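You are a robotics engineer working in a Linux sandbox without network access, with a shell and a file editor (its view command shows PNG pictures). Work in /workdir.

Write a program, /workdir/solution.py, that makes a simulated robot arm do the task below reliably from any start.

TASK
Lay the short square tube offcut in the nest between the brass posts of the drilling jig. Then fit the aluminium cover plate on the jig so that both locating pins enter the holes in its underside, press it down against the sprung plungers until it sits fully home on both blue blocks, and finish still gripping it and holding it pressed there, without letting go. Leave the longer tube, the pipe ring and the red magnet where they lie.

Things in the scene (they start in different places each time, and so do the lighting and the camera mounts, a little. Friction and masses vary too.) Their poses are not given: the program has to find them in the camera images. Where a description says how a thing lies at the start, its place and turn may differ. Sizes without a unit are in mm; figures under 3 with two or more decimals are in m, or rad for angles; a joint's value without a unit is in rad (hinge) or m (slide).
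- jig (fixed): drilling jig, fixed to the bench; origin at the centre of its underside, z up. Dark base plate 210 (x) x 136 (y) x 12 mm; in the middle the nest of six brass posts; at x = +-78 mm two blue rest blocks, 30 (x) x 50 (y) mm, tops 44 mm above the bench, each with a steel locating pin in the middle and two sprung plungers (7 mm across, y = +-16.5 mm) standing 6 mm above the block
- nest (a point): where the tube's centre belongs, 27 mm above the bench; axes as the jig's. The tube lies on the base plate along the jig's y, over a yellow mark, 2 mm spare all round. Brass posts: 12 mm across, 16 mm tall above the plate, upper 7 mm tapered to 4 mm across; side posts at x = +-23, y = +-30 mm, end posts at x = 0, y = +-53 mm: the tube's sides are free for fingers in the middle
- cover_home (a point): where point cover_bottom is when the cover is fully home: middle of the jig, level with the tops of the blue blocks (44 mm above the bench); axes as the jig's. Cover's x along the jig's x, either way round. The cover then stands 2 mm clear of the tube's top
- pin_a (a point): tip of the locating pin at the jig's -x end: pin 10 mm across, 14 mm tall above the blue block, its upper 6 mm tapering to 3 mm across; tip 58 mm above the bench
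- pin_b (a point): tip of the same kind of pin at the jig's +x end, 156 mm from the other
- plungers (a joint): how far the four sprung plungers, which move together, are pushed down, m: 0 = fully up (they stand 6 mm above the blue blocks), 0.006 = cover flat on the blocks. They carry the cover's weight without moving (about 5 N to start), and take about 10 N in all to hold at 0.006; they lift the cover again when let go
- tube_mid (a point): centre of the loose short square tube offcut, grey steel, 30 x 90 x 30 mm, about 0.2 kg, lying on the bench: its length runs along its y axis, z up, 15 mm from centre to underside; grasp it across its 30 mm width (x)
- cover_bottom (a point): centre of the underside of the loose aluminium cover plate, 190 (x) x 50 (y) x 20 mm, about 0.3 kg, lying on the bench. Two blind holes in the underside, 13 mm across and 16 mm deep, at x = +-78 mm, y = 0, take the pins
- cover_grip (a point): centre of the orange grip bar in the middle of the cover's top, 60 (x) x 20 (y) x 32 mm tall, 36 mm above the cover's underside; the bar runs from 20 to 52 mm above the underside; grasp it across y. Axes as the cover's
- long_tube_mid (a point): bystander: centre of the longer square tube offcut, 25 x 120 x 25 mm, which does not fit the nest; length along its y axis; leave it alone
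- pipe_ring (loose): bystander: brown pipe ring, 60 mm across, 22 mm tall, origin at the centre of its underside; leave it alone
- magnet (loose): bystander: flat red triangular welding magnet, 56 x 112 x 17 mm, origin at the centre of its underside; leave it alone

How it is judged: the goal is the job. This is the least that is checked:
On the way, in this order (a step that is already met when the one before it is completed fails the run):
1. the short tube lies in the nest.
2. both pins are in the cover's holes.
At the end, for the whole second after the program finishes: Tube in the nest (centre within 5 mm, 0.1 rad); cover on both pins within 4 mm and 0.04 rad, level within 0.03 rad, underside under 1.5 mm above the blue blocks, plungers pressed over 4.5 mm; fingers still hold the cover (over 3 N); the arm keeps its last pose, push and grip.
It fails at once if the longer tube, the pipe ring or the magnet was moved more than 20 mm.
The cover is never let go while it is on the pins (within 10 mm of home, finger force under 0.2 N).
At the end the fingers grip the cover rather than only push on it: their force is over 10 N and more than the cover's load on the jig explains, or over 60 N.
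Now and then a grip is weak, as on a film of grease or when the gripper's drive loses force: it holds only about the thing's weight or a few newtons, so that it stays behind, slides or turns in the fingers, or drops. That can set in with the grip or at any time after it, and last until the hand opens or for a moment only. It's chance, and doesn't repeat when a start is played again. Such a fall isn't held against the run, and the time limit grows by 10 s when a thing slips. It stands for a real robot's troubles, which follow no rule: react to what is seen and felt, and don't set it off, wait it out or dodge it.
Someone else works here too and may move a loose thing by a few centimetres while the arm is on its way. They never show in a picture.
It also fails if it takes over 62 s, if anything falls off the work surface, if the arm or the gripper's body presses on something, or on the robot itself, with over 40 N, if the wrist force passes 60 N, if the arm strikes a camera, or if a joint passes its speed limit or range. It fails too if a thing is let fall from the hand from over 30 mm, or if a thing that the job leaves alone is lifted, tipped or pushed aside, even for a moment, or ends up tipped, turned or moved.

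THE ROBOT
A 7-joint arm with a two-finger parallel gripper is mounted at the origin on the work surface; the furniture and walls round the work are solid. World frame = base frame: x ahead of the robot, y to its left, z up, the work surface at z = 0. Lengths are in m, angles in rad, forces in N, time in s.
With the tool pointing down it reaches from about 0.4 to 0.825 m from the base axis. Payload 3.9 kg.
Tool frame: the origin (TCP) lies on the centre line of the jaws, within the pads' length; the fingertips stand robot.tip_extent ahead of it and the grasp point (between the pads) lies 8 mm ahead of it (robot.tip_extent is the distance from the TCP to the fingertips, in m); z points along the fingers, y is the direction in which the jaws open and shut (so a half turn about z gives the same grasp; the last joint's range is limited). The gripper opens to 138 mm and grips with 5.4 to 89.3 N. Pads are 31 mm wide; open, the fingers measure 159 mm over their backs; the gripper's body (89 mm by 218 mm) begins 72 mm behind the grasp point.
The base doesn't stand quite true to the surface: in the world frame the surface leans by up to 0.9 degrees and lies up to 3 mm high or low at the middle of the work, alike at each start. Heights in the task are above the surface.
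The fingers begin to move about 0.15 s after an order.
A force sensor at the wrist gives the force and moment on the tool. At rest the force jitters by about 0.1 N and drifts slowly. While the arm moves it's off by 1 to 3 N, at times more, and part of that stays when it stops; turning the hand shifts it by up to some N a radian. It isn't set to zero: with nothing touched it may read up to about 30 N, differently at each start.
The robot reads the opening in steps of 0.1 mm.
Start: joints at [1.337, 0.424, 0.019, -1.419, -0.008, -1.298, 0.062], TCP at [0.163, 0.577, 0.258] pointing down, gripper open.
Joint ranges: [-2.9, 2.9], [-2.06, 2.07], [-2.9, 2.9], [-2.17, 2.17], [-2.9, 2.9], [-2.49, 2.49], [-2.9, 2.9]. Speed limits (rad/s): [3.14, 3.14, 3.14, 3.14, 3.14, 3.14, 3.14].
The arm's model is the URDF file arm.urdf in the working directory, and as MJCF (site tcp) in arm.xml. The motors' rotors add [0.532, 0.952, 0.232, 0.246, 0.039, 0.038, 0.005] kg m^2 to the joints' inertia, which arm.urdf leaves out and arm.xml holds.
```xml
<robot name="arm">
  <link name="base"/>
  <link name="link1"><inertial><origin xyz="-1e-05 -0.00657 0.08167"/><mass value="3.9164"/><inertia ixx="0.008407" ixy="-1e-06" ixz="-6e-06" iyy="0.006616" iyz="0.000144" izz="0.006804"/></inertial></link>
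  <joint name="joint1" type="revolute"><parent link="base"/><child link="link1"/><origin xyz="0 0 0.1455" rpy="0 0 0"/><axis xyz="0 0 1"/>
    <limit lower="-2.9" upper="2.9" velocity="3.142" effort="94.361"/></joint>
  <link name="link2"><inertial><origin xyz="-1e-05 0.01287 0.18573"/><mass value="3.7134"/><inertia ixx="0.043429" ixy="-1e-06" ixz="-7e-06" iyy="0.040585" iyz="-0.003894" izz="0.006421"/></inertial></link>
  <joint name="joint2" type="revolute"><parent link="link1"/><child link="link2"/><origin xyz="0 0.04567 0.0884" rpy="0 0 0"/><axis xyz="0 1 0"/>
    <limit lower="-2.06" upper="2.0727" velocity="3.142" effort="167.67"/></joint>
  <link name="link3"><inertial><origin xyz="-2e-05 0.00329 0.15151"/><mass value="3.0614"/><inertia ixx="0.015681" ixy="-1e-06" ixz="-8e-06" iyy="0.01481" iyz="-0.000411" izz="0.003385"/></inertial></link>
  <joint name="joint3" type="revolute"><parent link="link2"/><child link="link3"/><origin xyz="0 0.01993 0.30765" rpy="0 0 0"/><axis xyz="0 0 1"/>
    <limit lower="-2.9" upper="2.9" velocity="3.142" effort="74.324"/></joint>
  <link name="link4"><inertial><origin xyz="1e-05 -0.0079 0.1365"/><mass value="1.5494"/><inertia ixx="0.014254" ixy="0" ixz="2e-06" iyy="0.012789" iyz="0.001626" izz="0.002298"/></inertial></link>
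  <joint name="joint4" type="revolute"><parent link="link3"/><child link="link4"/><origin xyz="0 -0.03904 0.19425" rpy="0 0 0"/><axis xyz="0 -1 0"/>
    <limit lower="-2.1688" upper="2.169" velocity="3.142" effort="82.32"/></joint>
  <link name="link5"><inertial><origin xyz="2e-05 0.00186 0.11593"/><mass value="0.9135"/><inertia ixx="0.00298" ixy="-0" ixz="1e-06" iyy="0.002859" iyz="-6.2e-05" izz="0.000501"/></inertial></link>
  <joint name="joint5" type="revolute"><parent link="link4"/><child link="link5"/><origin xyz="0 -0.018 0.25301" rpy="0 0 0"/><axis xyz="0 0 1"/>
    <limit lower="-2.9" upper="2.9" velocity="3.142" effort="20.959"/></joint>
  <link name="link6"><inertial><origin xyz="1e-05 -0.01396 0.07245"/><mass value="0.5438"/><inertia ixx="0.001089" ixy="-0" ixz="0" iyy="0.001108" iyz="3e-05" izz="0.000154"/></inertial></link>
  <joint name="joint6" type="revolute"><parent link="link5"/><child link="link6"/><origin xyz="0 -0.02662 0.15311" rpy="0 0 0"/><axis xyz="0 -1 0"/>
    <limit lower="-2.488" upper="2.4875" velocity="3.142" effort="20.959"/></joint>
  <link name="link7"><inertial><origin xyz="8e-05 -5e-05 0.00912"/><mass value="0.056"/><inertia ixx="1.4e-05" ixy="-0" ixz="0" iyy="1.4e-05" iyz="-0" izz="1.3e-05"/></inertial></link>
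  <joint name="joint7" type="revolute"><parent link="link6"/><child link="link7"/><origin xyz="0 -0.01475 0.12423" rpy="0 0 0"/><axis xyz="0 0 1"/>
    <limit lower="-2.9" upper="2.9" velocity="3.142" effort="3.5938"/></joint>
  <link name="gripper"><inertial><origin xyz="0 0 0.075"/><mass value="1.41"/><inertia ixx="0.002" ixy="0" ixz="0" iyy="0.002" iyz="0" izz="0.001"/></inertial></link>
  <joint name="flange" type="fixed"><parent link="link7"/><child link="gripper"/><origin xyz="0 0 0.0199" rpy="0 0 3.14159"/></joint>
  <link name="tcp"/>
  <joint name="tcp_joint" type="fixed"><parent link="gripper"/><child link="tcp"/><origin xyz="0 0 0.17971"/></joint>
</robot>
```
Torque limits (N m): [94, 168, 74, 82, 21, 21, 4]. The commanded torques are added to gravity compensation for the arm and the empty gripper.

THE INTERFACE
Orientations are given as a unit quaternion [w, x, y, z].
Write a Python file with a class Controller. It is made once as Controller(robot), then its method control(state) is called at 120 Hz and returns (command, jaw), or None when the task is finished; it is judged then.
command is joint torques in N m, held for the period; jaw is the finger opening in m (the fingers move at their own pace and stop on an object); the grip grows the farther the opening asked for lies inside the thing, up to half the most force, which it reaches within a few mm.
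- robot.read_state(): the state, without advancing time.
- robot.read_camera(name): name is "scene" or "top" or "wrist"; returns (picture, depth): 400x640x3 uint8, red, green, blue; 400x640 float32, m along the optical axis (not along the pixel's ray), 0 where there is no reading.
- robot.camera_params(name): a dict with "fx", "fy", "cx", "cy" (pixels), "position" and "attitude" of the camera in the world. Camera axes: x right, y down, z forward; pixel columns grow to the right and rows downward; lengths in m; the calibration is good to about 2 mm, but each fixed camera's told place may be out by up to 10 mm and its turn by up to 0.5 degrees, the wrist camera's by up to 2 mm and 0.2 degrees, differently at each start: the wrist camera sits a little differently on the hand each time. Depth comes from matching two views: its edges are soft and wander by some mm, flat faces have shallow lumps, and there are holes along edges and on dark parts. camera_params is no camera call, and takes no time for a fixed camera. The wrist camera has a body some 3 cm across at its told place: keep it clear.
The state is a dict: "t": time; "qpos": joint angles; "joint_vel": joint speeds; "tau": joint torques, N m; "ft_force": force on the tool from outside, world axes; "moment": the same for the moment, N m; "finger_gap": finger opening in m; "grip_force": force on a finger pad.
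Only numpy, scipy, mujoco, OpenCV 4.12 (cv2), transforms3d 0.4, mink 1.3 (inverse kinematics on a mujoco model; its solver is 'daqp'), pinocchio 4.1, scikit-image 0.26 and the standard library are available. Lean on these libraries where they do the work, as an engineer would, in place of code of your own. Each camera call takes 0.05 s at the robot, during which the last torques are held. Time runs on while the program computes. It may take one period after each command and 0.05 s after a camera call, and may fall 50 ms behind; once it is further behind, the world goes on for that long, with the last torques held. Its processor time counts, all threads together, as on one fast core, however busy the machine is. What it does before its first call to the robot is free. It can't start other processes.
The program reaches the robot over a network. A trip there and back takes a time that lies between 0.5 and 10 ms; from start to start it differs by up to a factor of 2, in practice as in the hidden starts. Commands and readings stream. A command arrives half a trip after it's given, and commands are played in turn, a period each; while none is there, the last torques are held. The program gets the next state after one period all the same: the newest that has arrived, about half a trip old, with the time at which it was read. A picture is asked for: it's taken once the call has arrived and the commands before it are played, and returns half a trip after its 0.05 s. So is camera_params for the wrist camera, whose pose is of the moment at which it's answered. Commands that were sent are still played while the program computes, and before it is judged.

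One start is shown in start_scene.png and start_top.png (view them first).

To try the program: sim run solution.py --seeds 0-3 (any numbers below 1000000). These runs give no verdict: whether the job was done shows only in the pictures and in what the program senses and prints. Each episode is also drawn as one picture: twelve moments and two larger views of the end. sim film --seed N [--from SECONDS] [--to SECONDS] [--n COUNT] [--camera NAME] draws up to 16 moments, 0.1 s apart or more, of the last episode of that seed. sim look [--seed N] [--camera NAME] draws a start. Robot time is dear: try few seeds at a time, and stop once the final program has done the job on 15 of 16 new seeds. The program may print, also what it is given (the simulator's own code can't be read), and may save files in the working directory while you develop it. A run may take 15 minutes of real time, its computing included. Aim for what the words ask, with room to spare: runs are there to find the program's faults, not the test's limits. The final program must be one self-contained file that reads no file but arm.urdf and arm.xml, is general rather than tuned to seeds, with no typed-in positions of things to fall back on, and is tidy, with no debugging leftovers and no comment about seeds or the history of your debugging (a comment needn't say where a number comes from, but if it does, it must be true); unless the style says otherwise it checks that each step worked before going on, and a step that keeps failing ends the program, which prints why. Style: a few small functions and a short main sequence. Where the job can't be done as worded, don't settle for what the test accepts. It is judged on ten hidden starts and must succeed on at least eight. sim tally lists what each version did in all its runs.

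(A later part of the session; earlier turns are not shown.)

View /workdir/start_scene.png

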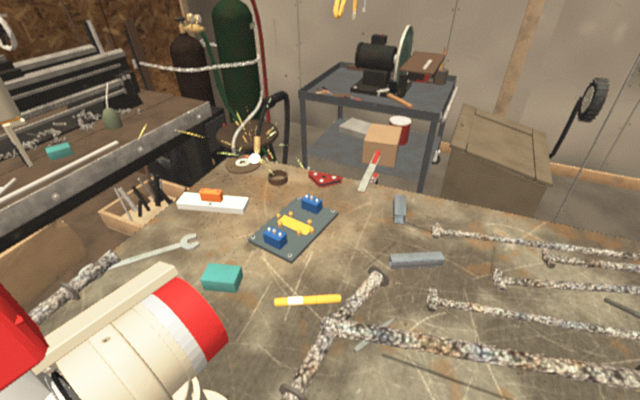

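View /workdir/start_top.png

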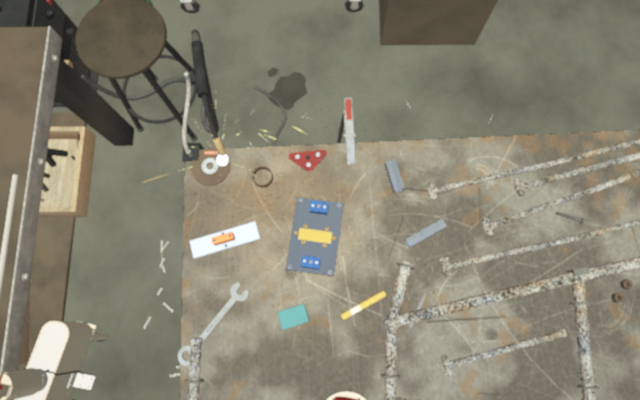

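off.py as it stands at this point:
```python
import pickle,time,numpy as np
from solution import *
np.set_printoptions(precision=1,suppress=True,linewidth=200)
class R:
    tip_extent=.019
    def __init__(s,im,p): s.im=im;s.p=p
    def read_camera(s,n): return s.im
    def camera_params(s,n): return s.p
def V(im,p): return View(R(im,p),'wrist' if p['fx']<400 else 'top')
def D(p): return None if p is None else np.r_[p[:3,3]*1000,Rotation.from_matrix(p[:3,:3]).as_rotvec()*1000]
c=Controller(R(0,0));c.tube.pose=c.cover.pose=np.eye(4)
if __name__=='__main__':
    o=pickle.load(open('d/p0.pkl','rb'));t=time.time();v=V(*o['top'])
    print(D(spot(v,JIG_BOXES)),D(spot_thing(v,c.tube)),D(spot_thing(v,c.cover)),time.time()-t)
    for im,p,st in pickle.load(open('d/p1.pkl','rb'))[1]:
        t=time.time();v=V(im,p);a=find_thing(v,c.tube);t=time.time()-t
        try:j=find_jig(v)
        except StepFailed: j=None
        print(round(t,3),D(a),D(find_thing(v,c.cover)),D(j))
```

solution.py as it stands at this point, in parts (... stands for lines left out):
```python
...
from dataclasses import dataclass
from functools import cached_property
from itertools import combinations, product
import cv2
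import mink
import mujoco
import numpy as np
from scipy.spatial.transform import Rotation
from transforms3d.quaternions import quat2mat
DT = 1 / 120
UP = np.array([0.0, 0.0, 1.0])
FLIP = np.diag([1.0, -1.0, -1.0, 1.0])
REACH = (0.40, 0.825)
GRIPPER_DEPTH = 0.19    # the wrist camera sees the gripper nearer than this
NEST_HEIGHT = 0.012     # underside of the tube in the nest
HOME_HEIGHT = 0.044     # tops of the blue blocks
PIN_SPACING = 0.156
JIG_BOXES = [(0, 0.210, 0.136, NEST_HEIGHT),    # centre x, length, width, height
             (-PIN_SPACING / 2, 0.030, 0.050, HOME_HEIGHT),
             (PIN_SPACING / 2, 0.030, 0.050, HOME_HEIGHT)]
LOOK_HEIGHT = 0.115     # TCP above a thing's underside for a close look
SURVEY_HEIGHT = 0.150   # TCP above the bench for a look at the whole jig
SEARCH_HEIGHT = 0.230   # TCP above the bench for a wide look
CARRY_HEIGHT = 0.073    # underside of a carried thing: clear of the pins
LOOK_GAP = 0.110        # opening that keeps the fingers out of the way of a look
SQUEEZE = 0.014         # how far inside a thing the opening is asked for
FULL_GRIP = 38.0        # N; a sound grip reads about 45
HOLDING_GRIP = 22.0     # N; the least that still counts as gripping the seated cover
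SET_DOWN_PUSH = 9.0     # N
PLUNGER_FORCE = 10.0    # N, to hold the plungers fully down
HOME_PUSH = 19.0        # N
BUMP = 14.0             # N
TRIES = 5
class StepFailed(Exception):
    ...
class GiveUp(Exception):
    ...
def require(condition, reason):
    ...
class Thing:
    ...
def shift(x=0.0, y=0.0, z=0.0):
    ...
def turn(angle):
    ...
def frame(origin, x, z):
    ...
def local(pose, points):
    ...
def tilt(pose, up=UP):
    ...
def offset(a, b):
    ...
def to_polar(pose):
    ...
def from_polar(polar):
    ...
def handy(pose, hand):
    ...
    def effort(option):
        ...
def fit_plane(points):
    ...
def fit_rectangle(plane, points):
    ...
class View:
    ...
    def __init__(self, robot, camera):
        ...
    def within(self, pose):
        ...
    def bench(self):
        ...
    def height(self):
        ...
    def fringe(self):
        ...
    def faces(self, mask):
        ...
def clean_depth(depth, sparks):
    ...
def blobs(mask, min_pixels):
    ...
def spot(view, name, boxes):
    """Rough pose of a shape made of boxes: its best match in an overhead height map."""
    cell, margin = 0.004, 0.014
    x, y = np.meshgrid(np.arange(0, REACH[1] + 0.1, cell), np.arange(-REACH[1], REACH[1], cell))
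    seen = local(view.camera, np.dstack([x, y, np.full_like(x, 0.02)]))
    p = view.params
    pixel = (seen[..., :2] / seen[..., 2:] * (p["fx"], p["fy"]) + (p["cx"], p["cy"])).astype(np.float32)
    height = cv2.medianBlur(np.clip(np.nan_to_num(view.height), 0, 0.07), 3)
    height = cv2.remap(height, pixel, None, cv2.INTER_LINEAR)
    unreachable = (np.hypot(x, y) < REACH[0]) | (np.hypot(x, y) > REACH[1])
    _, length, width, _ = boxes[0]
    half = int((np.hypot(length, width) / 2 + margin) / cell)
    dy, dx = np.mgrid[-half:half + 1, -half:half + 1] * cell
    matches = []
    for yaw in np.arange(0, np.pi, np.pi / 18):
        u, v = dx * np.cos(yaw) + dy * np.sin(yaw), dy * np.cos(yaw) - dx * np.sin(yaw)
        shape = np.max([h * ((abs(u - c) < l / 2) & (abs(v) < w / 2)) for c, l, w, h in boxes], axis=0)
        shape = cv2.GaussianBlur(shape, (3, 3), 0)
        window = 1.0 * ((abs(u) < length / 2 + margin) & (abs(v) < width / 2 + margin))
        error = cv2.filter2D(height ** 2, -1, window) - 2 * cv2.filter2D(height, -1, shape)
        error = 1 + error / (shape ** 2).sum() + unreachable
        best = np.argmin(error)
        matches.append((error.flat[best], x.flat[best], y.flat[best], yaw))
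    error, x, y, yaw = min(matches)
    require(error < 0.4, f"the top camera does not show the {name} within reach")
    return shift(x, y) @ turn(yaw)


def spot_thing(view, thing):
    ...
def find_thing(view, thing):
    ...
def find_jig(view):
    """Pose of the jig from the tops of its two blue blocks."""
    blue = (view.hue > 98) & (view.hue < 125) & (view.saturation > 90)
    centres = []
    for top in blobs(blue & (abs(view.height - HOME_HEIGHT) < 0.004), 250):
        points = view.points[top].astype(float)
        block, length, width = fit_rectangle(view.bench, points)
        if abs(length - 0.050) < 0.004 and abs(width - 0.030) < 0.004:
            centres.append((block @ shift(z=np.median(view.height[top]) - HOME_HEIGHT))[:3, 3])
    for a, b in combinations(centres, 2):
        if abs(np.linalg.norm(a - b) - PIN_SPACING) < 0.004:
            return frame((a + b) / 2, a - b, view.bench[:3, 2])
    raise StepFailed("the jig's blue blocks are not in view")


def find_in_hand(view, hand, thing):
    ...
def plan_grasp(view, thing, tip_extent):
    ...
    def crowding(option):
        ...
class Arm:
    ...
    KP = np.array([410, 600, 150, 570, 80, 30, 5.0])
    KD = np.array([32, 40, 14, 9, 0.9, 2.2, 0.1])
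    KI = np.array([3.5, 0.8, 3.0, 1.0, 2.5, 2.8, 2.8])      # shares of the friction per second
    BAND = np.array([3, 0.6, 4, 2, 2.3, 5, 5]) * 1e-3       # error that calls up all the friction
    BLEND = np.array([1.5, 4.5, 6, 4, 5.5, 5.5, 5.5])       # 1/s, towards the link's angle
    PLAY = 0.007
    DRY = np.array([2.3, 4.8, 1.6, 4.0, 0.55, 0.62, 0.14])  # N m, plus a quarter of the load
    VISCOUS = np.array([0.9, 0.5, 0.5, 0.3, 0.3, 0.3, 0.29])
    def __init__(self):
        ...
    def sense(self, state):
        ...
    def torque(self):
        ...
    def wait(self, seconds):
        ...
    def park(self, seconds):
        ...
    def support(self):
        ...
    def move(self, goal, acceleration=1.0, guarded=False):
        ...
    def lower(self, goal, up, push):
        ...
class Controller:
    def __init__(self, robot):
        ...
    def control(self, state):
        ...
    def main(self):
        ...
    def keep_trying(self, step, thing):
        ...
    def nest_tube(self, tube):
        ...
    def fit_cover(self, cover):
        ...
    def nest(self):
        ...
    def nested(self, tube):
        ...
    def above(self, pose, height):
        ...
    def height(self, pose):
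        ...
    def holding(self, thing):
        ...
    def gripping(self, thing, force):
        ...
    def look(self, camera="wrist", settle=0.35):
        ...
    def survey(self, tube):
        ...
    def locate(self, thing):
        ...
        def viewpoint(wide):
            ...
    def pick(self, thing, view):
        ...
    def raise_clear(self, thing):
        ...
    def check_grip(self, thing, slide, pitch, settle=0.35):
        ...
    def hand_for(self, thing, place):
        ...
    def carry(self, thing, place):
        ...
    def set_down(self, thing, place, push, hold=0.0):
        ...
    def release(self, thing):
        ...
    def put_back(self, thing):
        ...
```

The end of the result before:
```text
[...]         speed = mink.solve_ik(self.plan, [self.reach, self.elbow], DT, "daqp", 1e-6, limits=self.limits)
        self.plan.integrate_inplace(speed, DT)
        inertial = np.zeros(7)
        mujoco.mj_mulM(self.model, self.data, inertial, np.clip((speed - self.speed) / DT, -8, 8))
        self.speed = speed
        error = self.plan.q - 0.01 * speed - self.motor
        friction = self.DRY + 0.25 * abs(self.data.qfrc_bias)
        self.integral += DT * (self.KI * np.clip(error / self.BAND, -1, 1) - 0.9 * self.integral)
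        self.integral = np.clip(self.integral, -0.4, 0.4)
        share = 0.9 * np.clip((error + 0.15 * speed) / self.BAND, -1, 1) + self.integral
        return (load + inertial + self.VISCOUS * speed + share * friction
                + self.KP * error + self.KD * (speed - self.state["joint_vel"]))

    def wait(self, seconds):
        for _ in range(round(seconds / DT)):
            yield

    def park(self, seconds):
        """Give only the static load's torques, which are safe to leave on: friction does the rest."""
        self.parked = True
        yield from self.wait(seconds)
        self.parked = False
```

```bash
cd /workdir; sed -i 's/if abs(length - 0.050) < 0.004 and abs(width - 0.030) < 0.004:/if abs(length - 0.050) < 0.0055 and abs(width - 0.030) < 0.0045:/' solution.py
cat > mar.py <<'E'
import glob,inspect,solution
from off import *
np.set_printoptions(precision=2)
src=inspect.getsource(spot).replace("best = np.argmin(error)","best = np.argmin(error); EM.append(error)").replace("    require(error < 0.4","    E=np.min(EM,0);EM.clear();g=np.meshgrid(np.arange(0, REACH[1] + 0.1, cell), np.arange(-REACH[1], REACH[1], cell));print(name,round(error,2),round(E[np.hypot(g[0]-x,g[1]-y)>.05].min(),2),end=' | ')\n    require(error < 0.4")
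solution.EM=[];exec(src,solution.__dict__)
for f in sorted(glob.glob('d/r*.pkl')):
    log,pics=pickle.load(open(f,'rb'));v=V(*pics[0][1:3]);solution.spot(v,'jig',JIG_BOXES);spot_thing(v,c.tube);spot_thing(v,c.cover)
    for n,im,p,h,t in pics[1:]:
        v=V(im,p)
        try: j=find_jig(v)
        except StepFailed: continue
        x,y,z=cv2.split(v.within(j));k=(abs(abs(x)-.078)<.013)&(abs(abs(x)-.078)>.009)&(abs(y)<.02)&(abs(z-.044)<.003);print('hue',np.percentile(v.hue[k],[10,90]),'sat',np.percentile(v.saturation[k],10));break
E
python mar.py
```

```text
jig 0.06 0.5 | tube 0.11 0.21 | cover 0.06 0.26 | hue [106. 106.] sat 164.0
jig 0.09 0.53 | tube 0.09 0.17 | cover 0.09 0.28 | hue [107. 108.] sat 174.0
jig 0.05 0.41 | tube 0.09 0.18 | cover 0.06 0.25 | hue [106. 106.] sat 165.0
jig 0.08 0.53 | tube 0.11 0.16 | cover 0.03 0.25 | hue [104. 105.] sat 151.0
jig 0.09 0.53 | tube 0.03 0.15 | cover 0.05 0.25 | hue [107. 107.] sat 172.0
jig 0.06 0.46 | tube 0.11 0.15 | cover 0.11 0.26 | hue [107. 108.] sat 185.0
jig 0.04 0.5 | tube 0.06 0.16 | cover 0.06 0.28 | hue [106. 107.] sat 182.0
jig 0.04 0.42 | tube 0.07 0.13 | cover 0.08 0.28 | hue [108. 108.] sat 182.0
jig 0.07 0.48 | tube 0.08 0.15 | cover 0.1 0.27 | hue [108. 108.] sat 178.0
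jig 0.04 0.47 | tube 0.07 0.17 | cover 0.07 0.28 | hue [109. 109.] sat 165.0
jig 0.05 0.51 | tube 0.06 0.14 | cover 0.06 0.29 | hue [104. 104.] sat 169.0
jig 0.06 0.49 | tube 0.04 0.17 | cover 0.07 0.24 | hue [106. 106.] sat 169.0
jig 0.04 0.44 | tube 0.03 0.1 | cover 0.08 0.27 | hue [107. 108.] sat 180.0
jig 0.04 0.44 | tube 0.03 0.1 | cover 0.08 0.27 | hue [107. 108.] sat 180.0
jig 0.04 0.44 | tube 0.03 0.1 | cover 0.08 0.27 | hue [107. 108.] sat 180.0
```

```bash
cd /workdir; cat > mar2.py <<'E'
import glob,inspect,solution
from off import *
np.set_printoptions(precision=2)
Vs=[V(*pickle.load(open(f,'rb'))[1][0][1:3]) for f in sorted(glob.glob('d/r*.pkl'))[:13]]
base=inspect.getsource(spot).replace("best = np.argmin(error)","best = np.argmin(error); EM.append(error)").replace("    require(error < 0.4","    E=np.min(EM,0);EM.clear();g=np.meshgrid(np.arange(0, REACH[1] + 0.1, cell), np.arange(-REACH[1], REACH[1], cell));O.append((error,E[np.hypot(g[0]-x,g[1]-y)>.05].min()))\n    require(error < 0.4")
for mg,sg,n in[(.014,.8,18),(.014,1.2,18),(.022,1.2,18),(.022,1.2,30),(.018,1.5,24),(.022,.8,30)]:
    solution.EM=[];solution.O=[];exec(base.replace('0.004, 0.014',f'0.004, {mg}').replace('(3, 3), 0)',f'(0, 0), {sg})').replace('/ 18',f'/ {n}'),solution.__dict__)
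    for v in Vs: spot_thing(v,c.tube)
    O=np.array(solution.O);print(mg,sg,n,O[:,0].max().round(3),O[:,1]-O[:,0])
E
python mar2.py
```

```text
0.014 0.8 18 0.105 [0.1  0.08 0.09 0.05 0.12 0.05 0.1  0.06 0.07 0.1  0.09 0.12 0.08]
0.014 1.2 18 0.092 [0.09 0.07 0.07 0.05 0.1  0.04 0.1  0.05 0.07 0.08 0.08 0.11 0.06]
0.022 1.2 18 0.095 [0.13 0.12 0.12 0.1  0.14 0.08 0.15 0.09 0.11 0.14 0.16 0.16 0.11]
0.022 1.2 30 0.105 [0.11 0.12 0.12 0.11 0.12 0.06 0.14 0.09 0.11 0.12 0.16 0.15 0.11]
0.018 1.5 24 0.108 [0.08 0.1  0.08 0.07 0.09 0.04 0.12 0.07 0.1  0.08 0.12 0.12 0.06]
0.022 0.8 30 0.115 [0.11 0.13 0.13 0.11 0.13 0.06 0.14 0.1  0.12 0.13 0.16 0.16 0.12]
```

```bash
cd /workdir; sed -i 's/cell, margin = 0.004, 0.014/cell, margin = 0.004, 0.022/; s/cv2.GaussianBlur(shape, (3, 3), 0)/cv2.GaussianBlur(shape, (5, 5), 1.0)/' solution.py; python mar.py | head -13 | cut -d'|' -f1-3; sim run solution.py --seeds 100-107
```

```text
jig 0.05 0.51 | tube 0.1 0.23 | cover 0.06 0.27 
jig 0.08 0.59 | tube 0.08 0.21 | cover 0.08 0.28 
jig 0.05 0.42 | tube 0.08 0.21 | cover 0.06 0.26 
jig 0.08 0.57 | tube 0.1 0.2 | cover 0.03 0.26 
jig 0.08 0.56 | tube 0.02 0.17 | cover 0.05 0.26 
jig 0.06 0.48 | tube 0.1 0.18 | cover 0.1 0.27 
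jig 0.04 0.54 | tube 0.05 0.19 | cover 0.05 0.29 
jig 0.03 0.45 | tube 0.06 0.15 | cover 0.07 0.29 
jig 0.07 0.51 | tube 0.07 0.18 | cover 0.09 0.28 
jig 0.03 0.49 | tube 0.06 0.2 | cover 0.06 0.29 
jig 0.04 0.55 | tube 0.04 0.2 | cover 0.05 0.31 
jig 0.06 0.51 | tube 0.03 0.2 | cover 0.06 0.26 
jig 0.04 0.46 | tube 0.02 0.14 | cover 0.07 0.28 
seed 100: ran (28.02 s, 0.54 s of it while the program computed)
  peaks (forces smoothed over 0.04 s; joint_speed as a share of its limit): {'wrist_N': 28.65, 'joint_speed': 0.68}
  printed:
    Done: tube in the nest, cover held home with a push of 21 N and a grip of 45 N.
seed 101: ran (32.37 s, 0.47 s of it while the program computed)
  peaks (forces smoothed over 0.04 s; joint_speed as a share of its limit): {'wrist_N': 28.04, 'joint_speed': 0.67}
  printed:
    6.0 s, tube: the fingers did not close firmly on it
    Done: tube in the nest, cover held home with a push of 17 N and a grip of 45 N.
seed 102: ran (29.87 s, 0.56 s of it while the program computed)
  peaks (forces smoothed over 0.04 s; joint_speed as a share of its limit): {'wrist_N': 28.34, 'joint_speed': 0.67}; upsets: ['tube was moved 26 mm at 2.5 s']
  printed:
    Done: tube in the nest, cover held home with a push of 17 N and a grip of 45 N.
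seed 103: ran (30.71 s, 0.54 s of it while the program computed)
  peaks (forces smoothed over 0.04 s; joint_speed as a share of its limit): {'wrist_N': 29.35, 'joint_speed': 0.68}; upsets: ['tube was moved 18 mm at 2.6 s']
  printed:
    Done: tube in the nest, cover held home with a push of 17 N and a grip of 45 N.
seed 104: ran (28.24 s, 0.55 s of it while the program computed)
  peaks (forces smoothed over 0.04 s; joint_speed as a share of its limit): {'wrist_N': 28.79, 'joint_speed': 0.68}
  printed:
    Done: tube in the nest, cover held home with a push of 19 N and a grip of 45 N.
seed 105: ran (29.29 s, 0.58 s of it while the program computed)
  peaks (forces smoothed over 0.04 s; joint_speed as a share of its limit): {'wrist_N': 28.75, 'joint_speed': 0.67}; upsets: ['tube was moved 29 mm at 2.7 s']
  printed:
    Done: tube in the nest, cover held home with a push of 17 N and a grip of 45 N.
seed 106: ran (28.25 s, 0.56 s of it while the program computed)
  peaks (forces smoothed over 0.04 s; joint_speed as a share of its limit): {'wrist_N': 28.12, 'joint_speed': 0.67}
  printed:
    Done: tube in the nest, cover held home with a push of 19 N and a grip of 45 N.
seed 107: ran (28.22 s, 0.6 s of it while the program computed)
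  peaks (forces smoothed over 0.04 s; joint_speed as a share of its limit): {'wrist_N': 28.58, 'joint_speed': 0.67}
  printed:
    Done: tube in the nest, cover held home with a push of 19 N and a grip of 45 N.
seed 100 drawn, picture: /workdir/pics/film_27_100.png
seed 101 drawn, picture: /workdir/pics/film_27_101.png
seed 102 drawn, picture: /workdir/pics/film_27_102.png
seed 103 drawn, picture: /workdir/pics/film_27_103.png
seed 104 drawn, picture: /workdir/pics/film_27_104.png
seed 105 drawn, picture: /workdir/pics/film_27_105.png
seed 106 drawn, picture: /workdir/pics/film_27_106.png
seed 107 drawn, picture: /workdir/pics/film_27_107.png
8 run
```

```bash
cd /workdir; sim run solution.py --seeds 108-115; cat > ends.py <<'E'
import cv2,glob,numpy as np,sys
for name,rg in(('m.png',range(100,108)),('f.png',range(108,116))):
    o=[]
    for s in rg:
        im=cv2.imread(glob.glob(f'pics/film_*_{s}.png')[-1]);a=im[700:1050,130:510].copy();b=cv2.resize(im[50:170,20:270],(380,182));c=cv2.resize(im[500:620,920:1170],(380,182))
        cv2.putText(a,str(s),(5,25),0,.8,(255,255,255),2);o.append(np.vstack([a,b,c]))
    cv2.imwrite(name,np.vstack([np.hstack(o[:4]),np.hstack(o[4:])]))
E
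python ends.py
```

View /workdir/m.png

View /workdir/f.png

```text
seed 108: ran (29.09 s, 0.6 s of it while the program computed)
  peaks (forces smoothed over 0.04 s; joint_speed as a share of its limit): {'wrist_N': 28.51, 'joint_speed': 0.67}; upsets: ['tube was moved 27 mm at 2.4 s']
  printed:
    Done: tube in the nest, cover held home with a push of 17 N and a grip of 45 N.
seed 109: ran (28.47 s, 0.56 s of it while the program computed)
  peaks (forces smoothed over 0.04 s; joint_speed as a share of its limit): {'wrist_N': 28.16, 'joint_speed': 0.67}
  printed:
    Done: tube in the nest, cover held home with a push of 20 N and a grip of 45 N.
seed 110: ran (27.8 s, 0.56 s of it while the program computed)
  peaks (forces smoothed over 0.04 s; joint_speed as a share of its limit): {'wrist_N': 28.26, 'joint_speed': 0.67}
  printed:
    Done: tube in the nest, cover held home with a push of 16 N and a grip of 45 N.
seed 111: ran (28.37 s, 0.6 s of it while the program computed)
  peaks (forces smoothed over 0.04 s; joint_speed as a share of its limit): {'wrist_N': 29.44, 'joint_speed': 0.67}
  printed:
    Done: tube in the nest, cover held home with a push of 18 N and a grip of 45 N.
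seed 112: ran (38.21 s, 0.46 s of it while the program computed)
  peaks (forces smoothed over 0.04 s; joint_speed as a share of its limit): {'wrist_N': 28.52, 'joint_speed': 0.67}
  printed:
    7.5 s, tube: it slipped in the fingers
    Done: tube in the nest, cover held home with a push of 17 N and a grip of 45 N.
seed 113: ran (28.95 s, 0.47 s of it while the program computed)
  peaks (forces smoothed over 0.04 s; joint_speed as a share of its limit): {'wrist_N': 29.38, 'joint_speed': 0.67}
  printed:
    Done: tube in the nest, cover held home with a push of 18 N and a grip of 45 N.
seed 114: ran (28.82 s, 0.5 s of it while the program computed)
  peaks (forces smoothed over 0.04 s; joint_speed as a share of its limit): {'wrist_N': 28.62, 'joint_speed': 0.67}
  printed:
    Done: tube in the nest, cover held home with a push of 17 N and a grip of 45 N.
seed 115: ran (27.94 s, 0.56 s of it while the program computed)
  peaks (forces smoothed over 0.04 s; joint_speed as a share of its limit): {'wrist_N': 28.48, 'joint_speed': 0.69}
  printed:
    Done: tube in the nest, cover held home with a push of 17 N and a grip of 45 N.
seed 108 drawn, picture: /workdir/pics/film_35_108.png
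seed 109 drawn, picture: /workdir/pics/film_35_109.png
seed 110 drawn, picture: /workdir/pics/film_35_110.png
seed 111 drawn, picture: /workdir/pics/film_35_111.png
seed 112 drawn, picture: /workdir/pics/film_35_112.png
seed 113 drawn, picture: /workdir/pics/film_35_113.png
seed 114 drawn, picture: /workdir/pics/film_35_114.png
seed 115 drawn, picture: /workdir/pics/film_35_115.png
8 run
```

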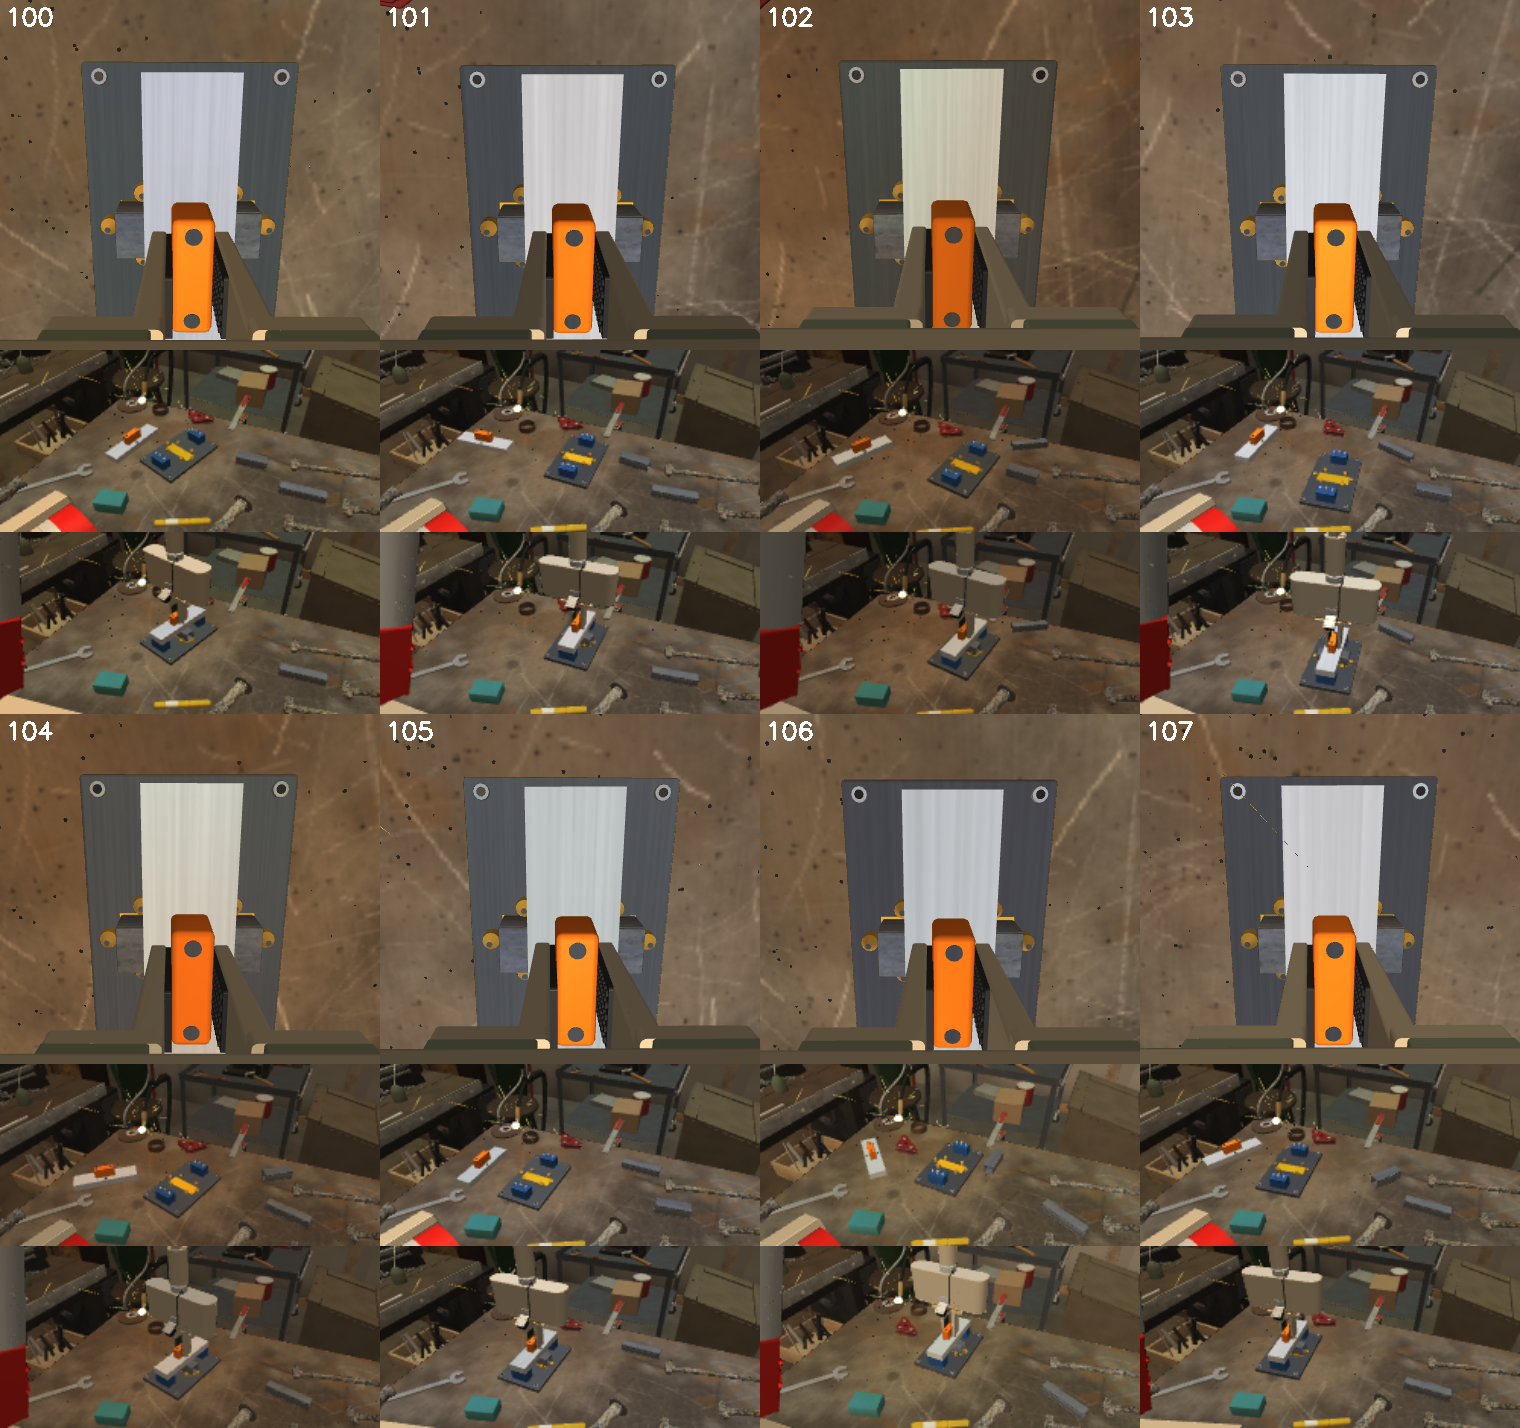

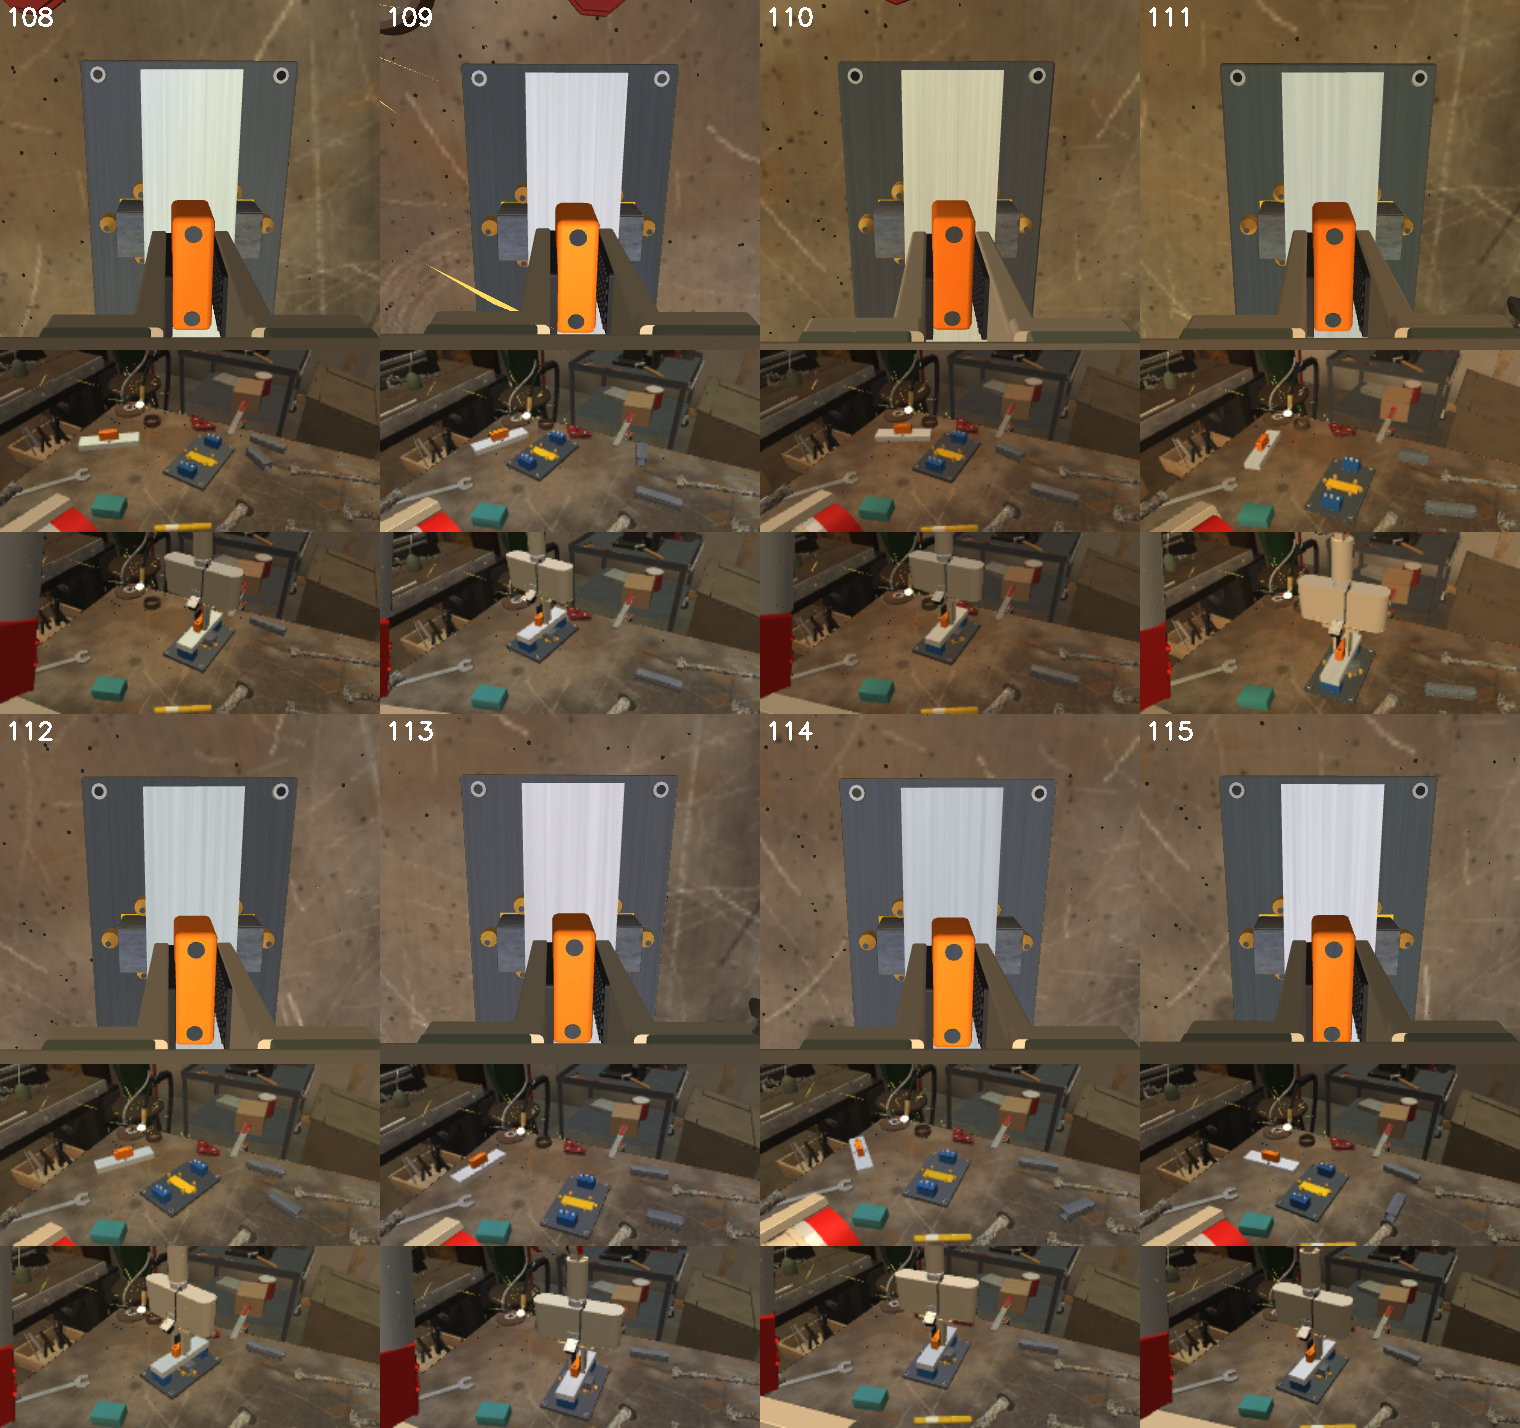

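```bash
cd /workdir; mkdir -p dev; for f in *.py *.sh *.txt m.png f.png g.png g1.png d; do [ "$f" = solution.py ] || mv "$f" dev/; done; ls; grep -niE "seed|debug|pickle|open\(" solution.py; sim tally | tail -8
```

```text
MUJOCO_LOG.TXT
arm.urdf
arm.xml
dev
pics
solution.py
start_scene.png
start_top.png
version 8, inj.py: 1 runs, on seeds 9; peak wrist force 29 N, highest fall 47 mm, largest shift of a thing to be left alone 0 mm
version 9, inj.py: 1 runs, on seeds 10; peak wrist force 5 N, highest fall 26 mm, largest shift of a thing to be left alone 0 mm
version 10, inj.py: 1 runs, on seeds 10; peak wrist force 28 N, highest fall 33 mm, largest shift of a thing to be left alone 0 mm
version 11, inj.py: 1 runs, on seeds 11; peak wrist force 16 N, highest fall 11 mm, largest shift of a thing to be left alone 0 mm
version 12, inj.py: 1 runs, on seeds 12; peak wrist force 14 N, highest fall 8 mm, largest shift of a thing to be left alone 0 mm
version 13, inj.py: 1 runs, on seeds 12; peak wrist force 29 N, highest fall 15 mm, largest shift of a thing to be left alone 0 mm
version 14, inj.py: 1 runs, on seeds 12; peak wrist force 29 N, highest fall 6 mm, largest shift of a thing to be left alone 0 mm
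version 15, solution.py as it stands: 16 runs, on seeds 100-115; peak wrist force 29 N, highest fall 0 mm, largest shift of a thing to be left alone 0 mm
```

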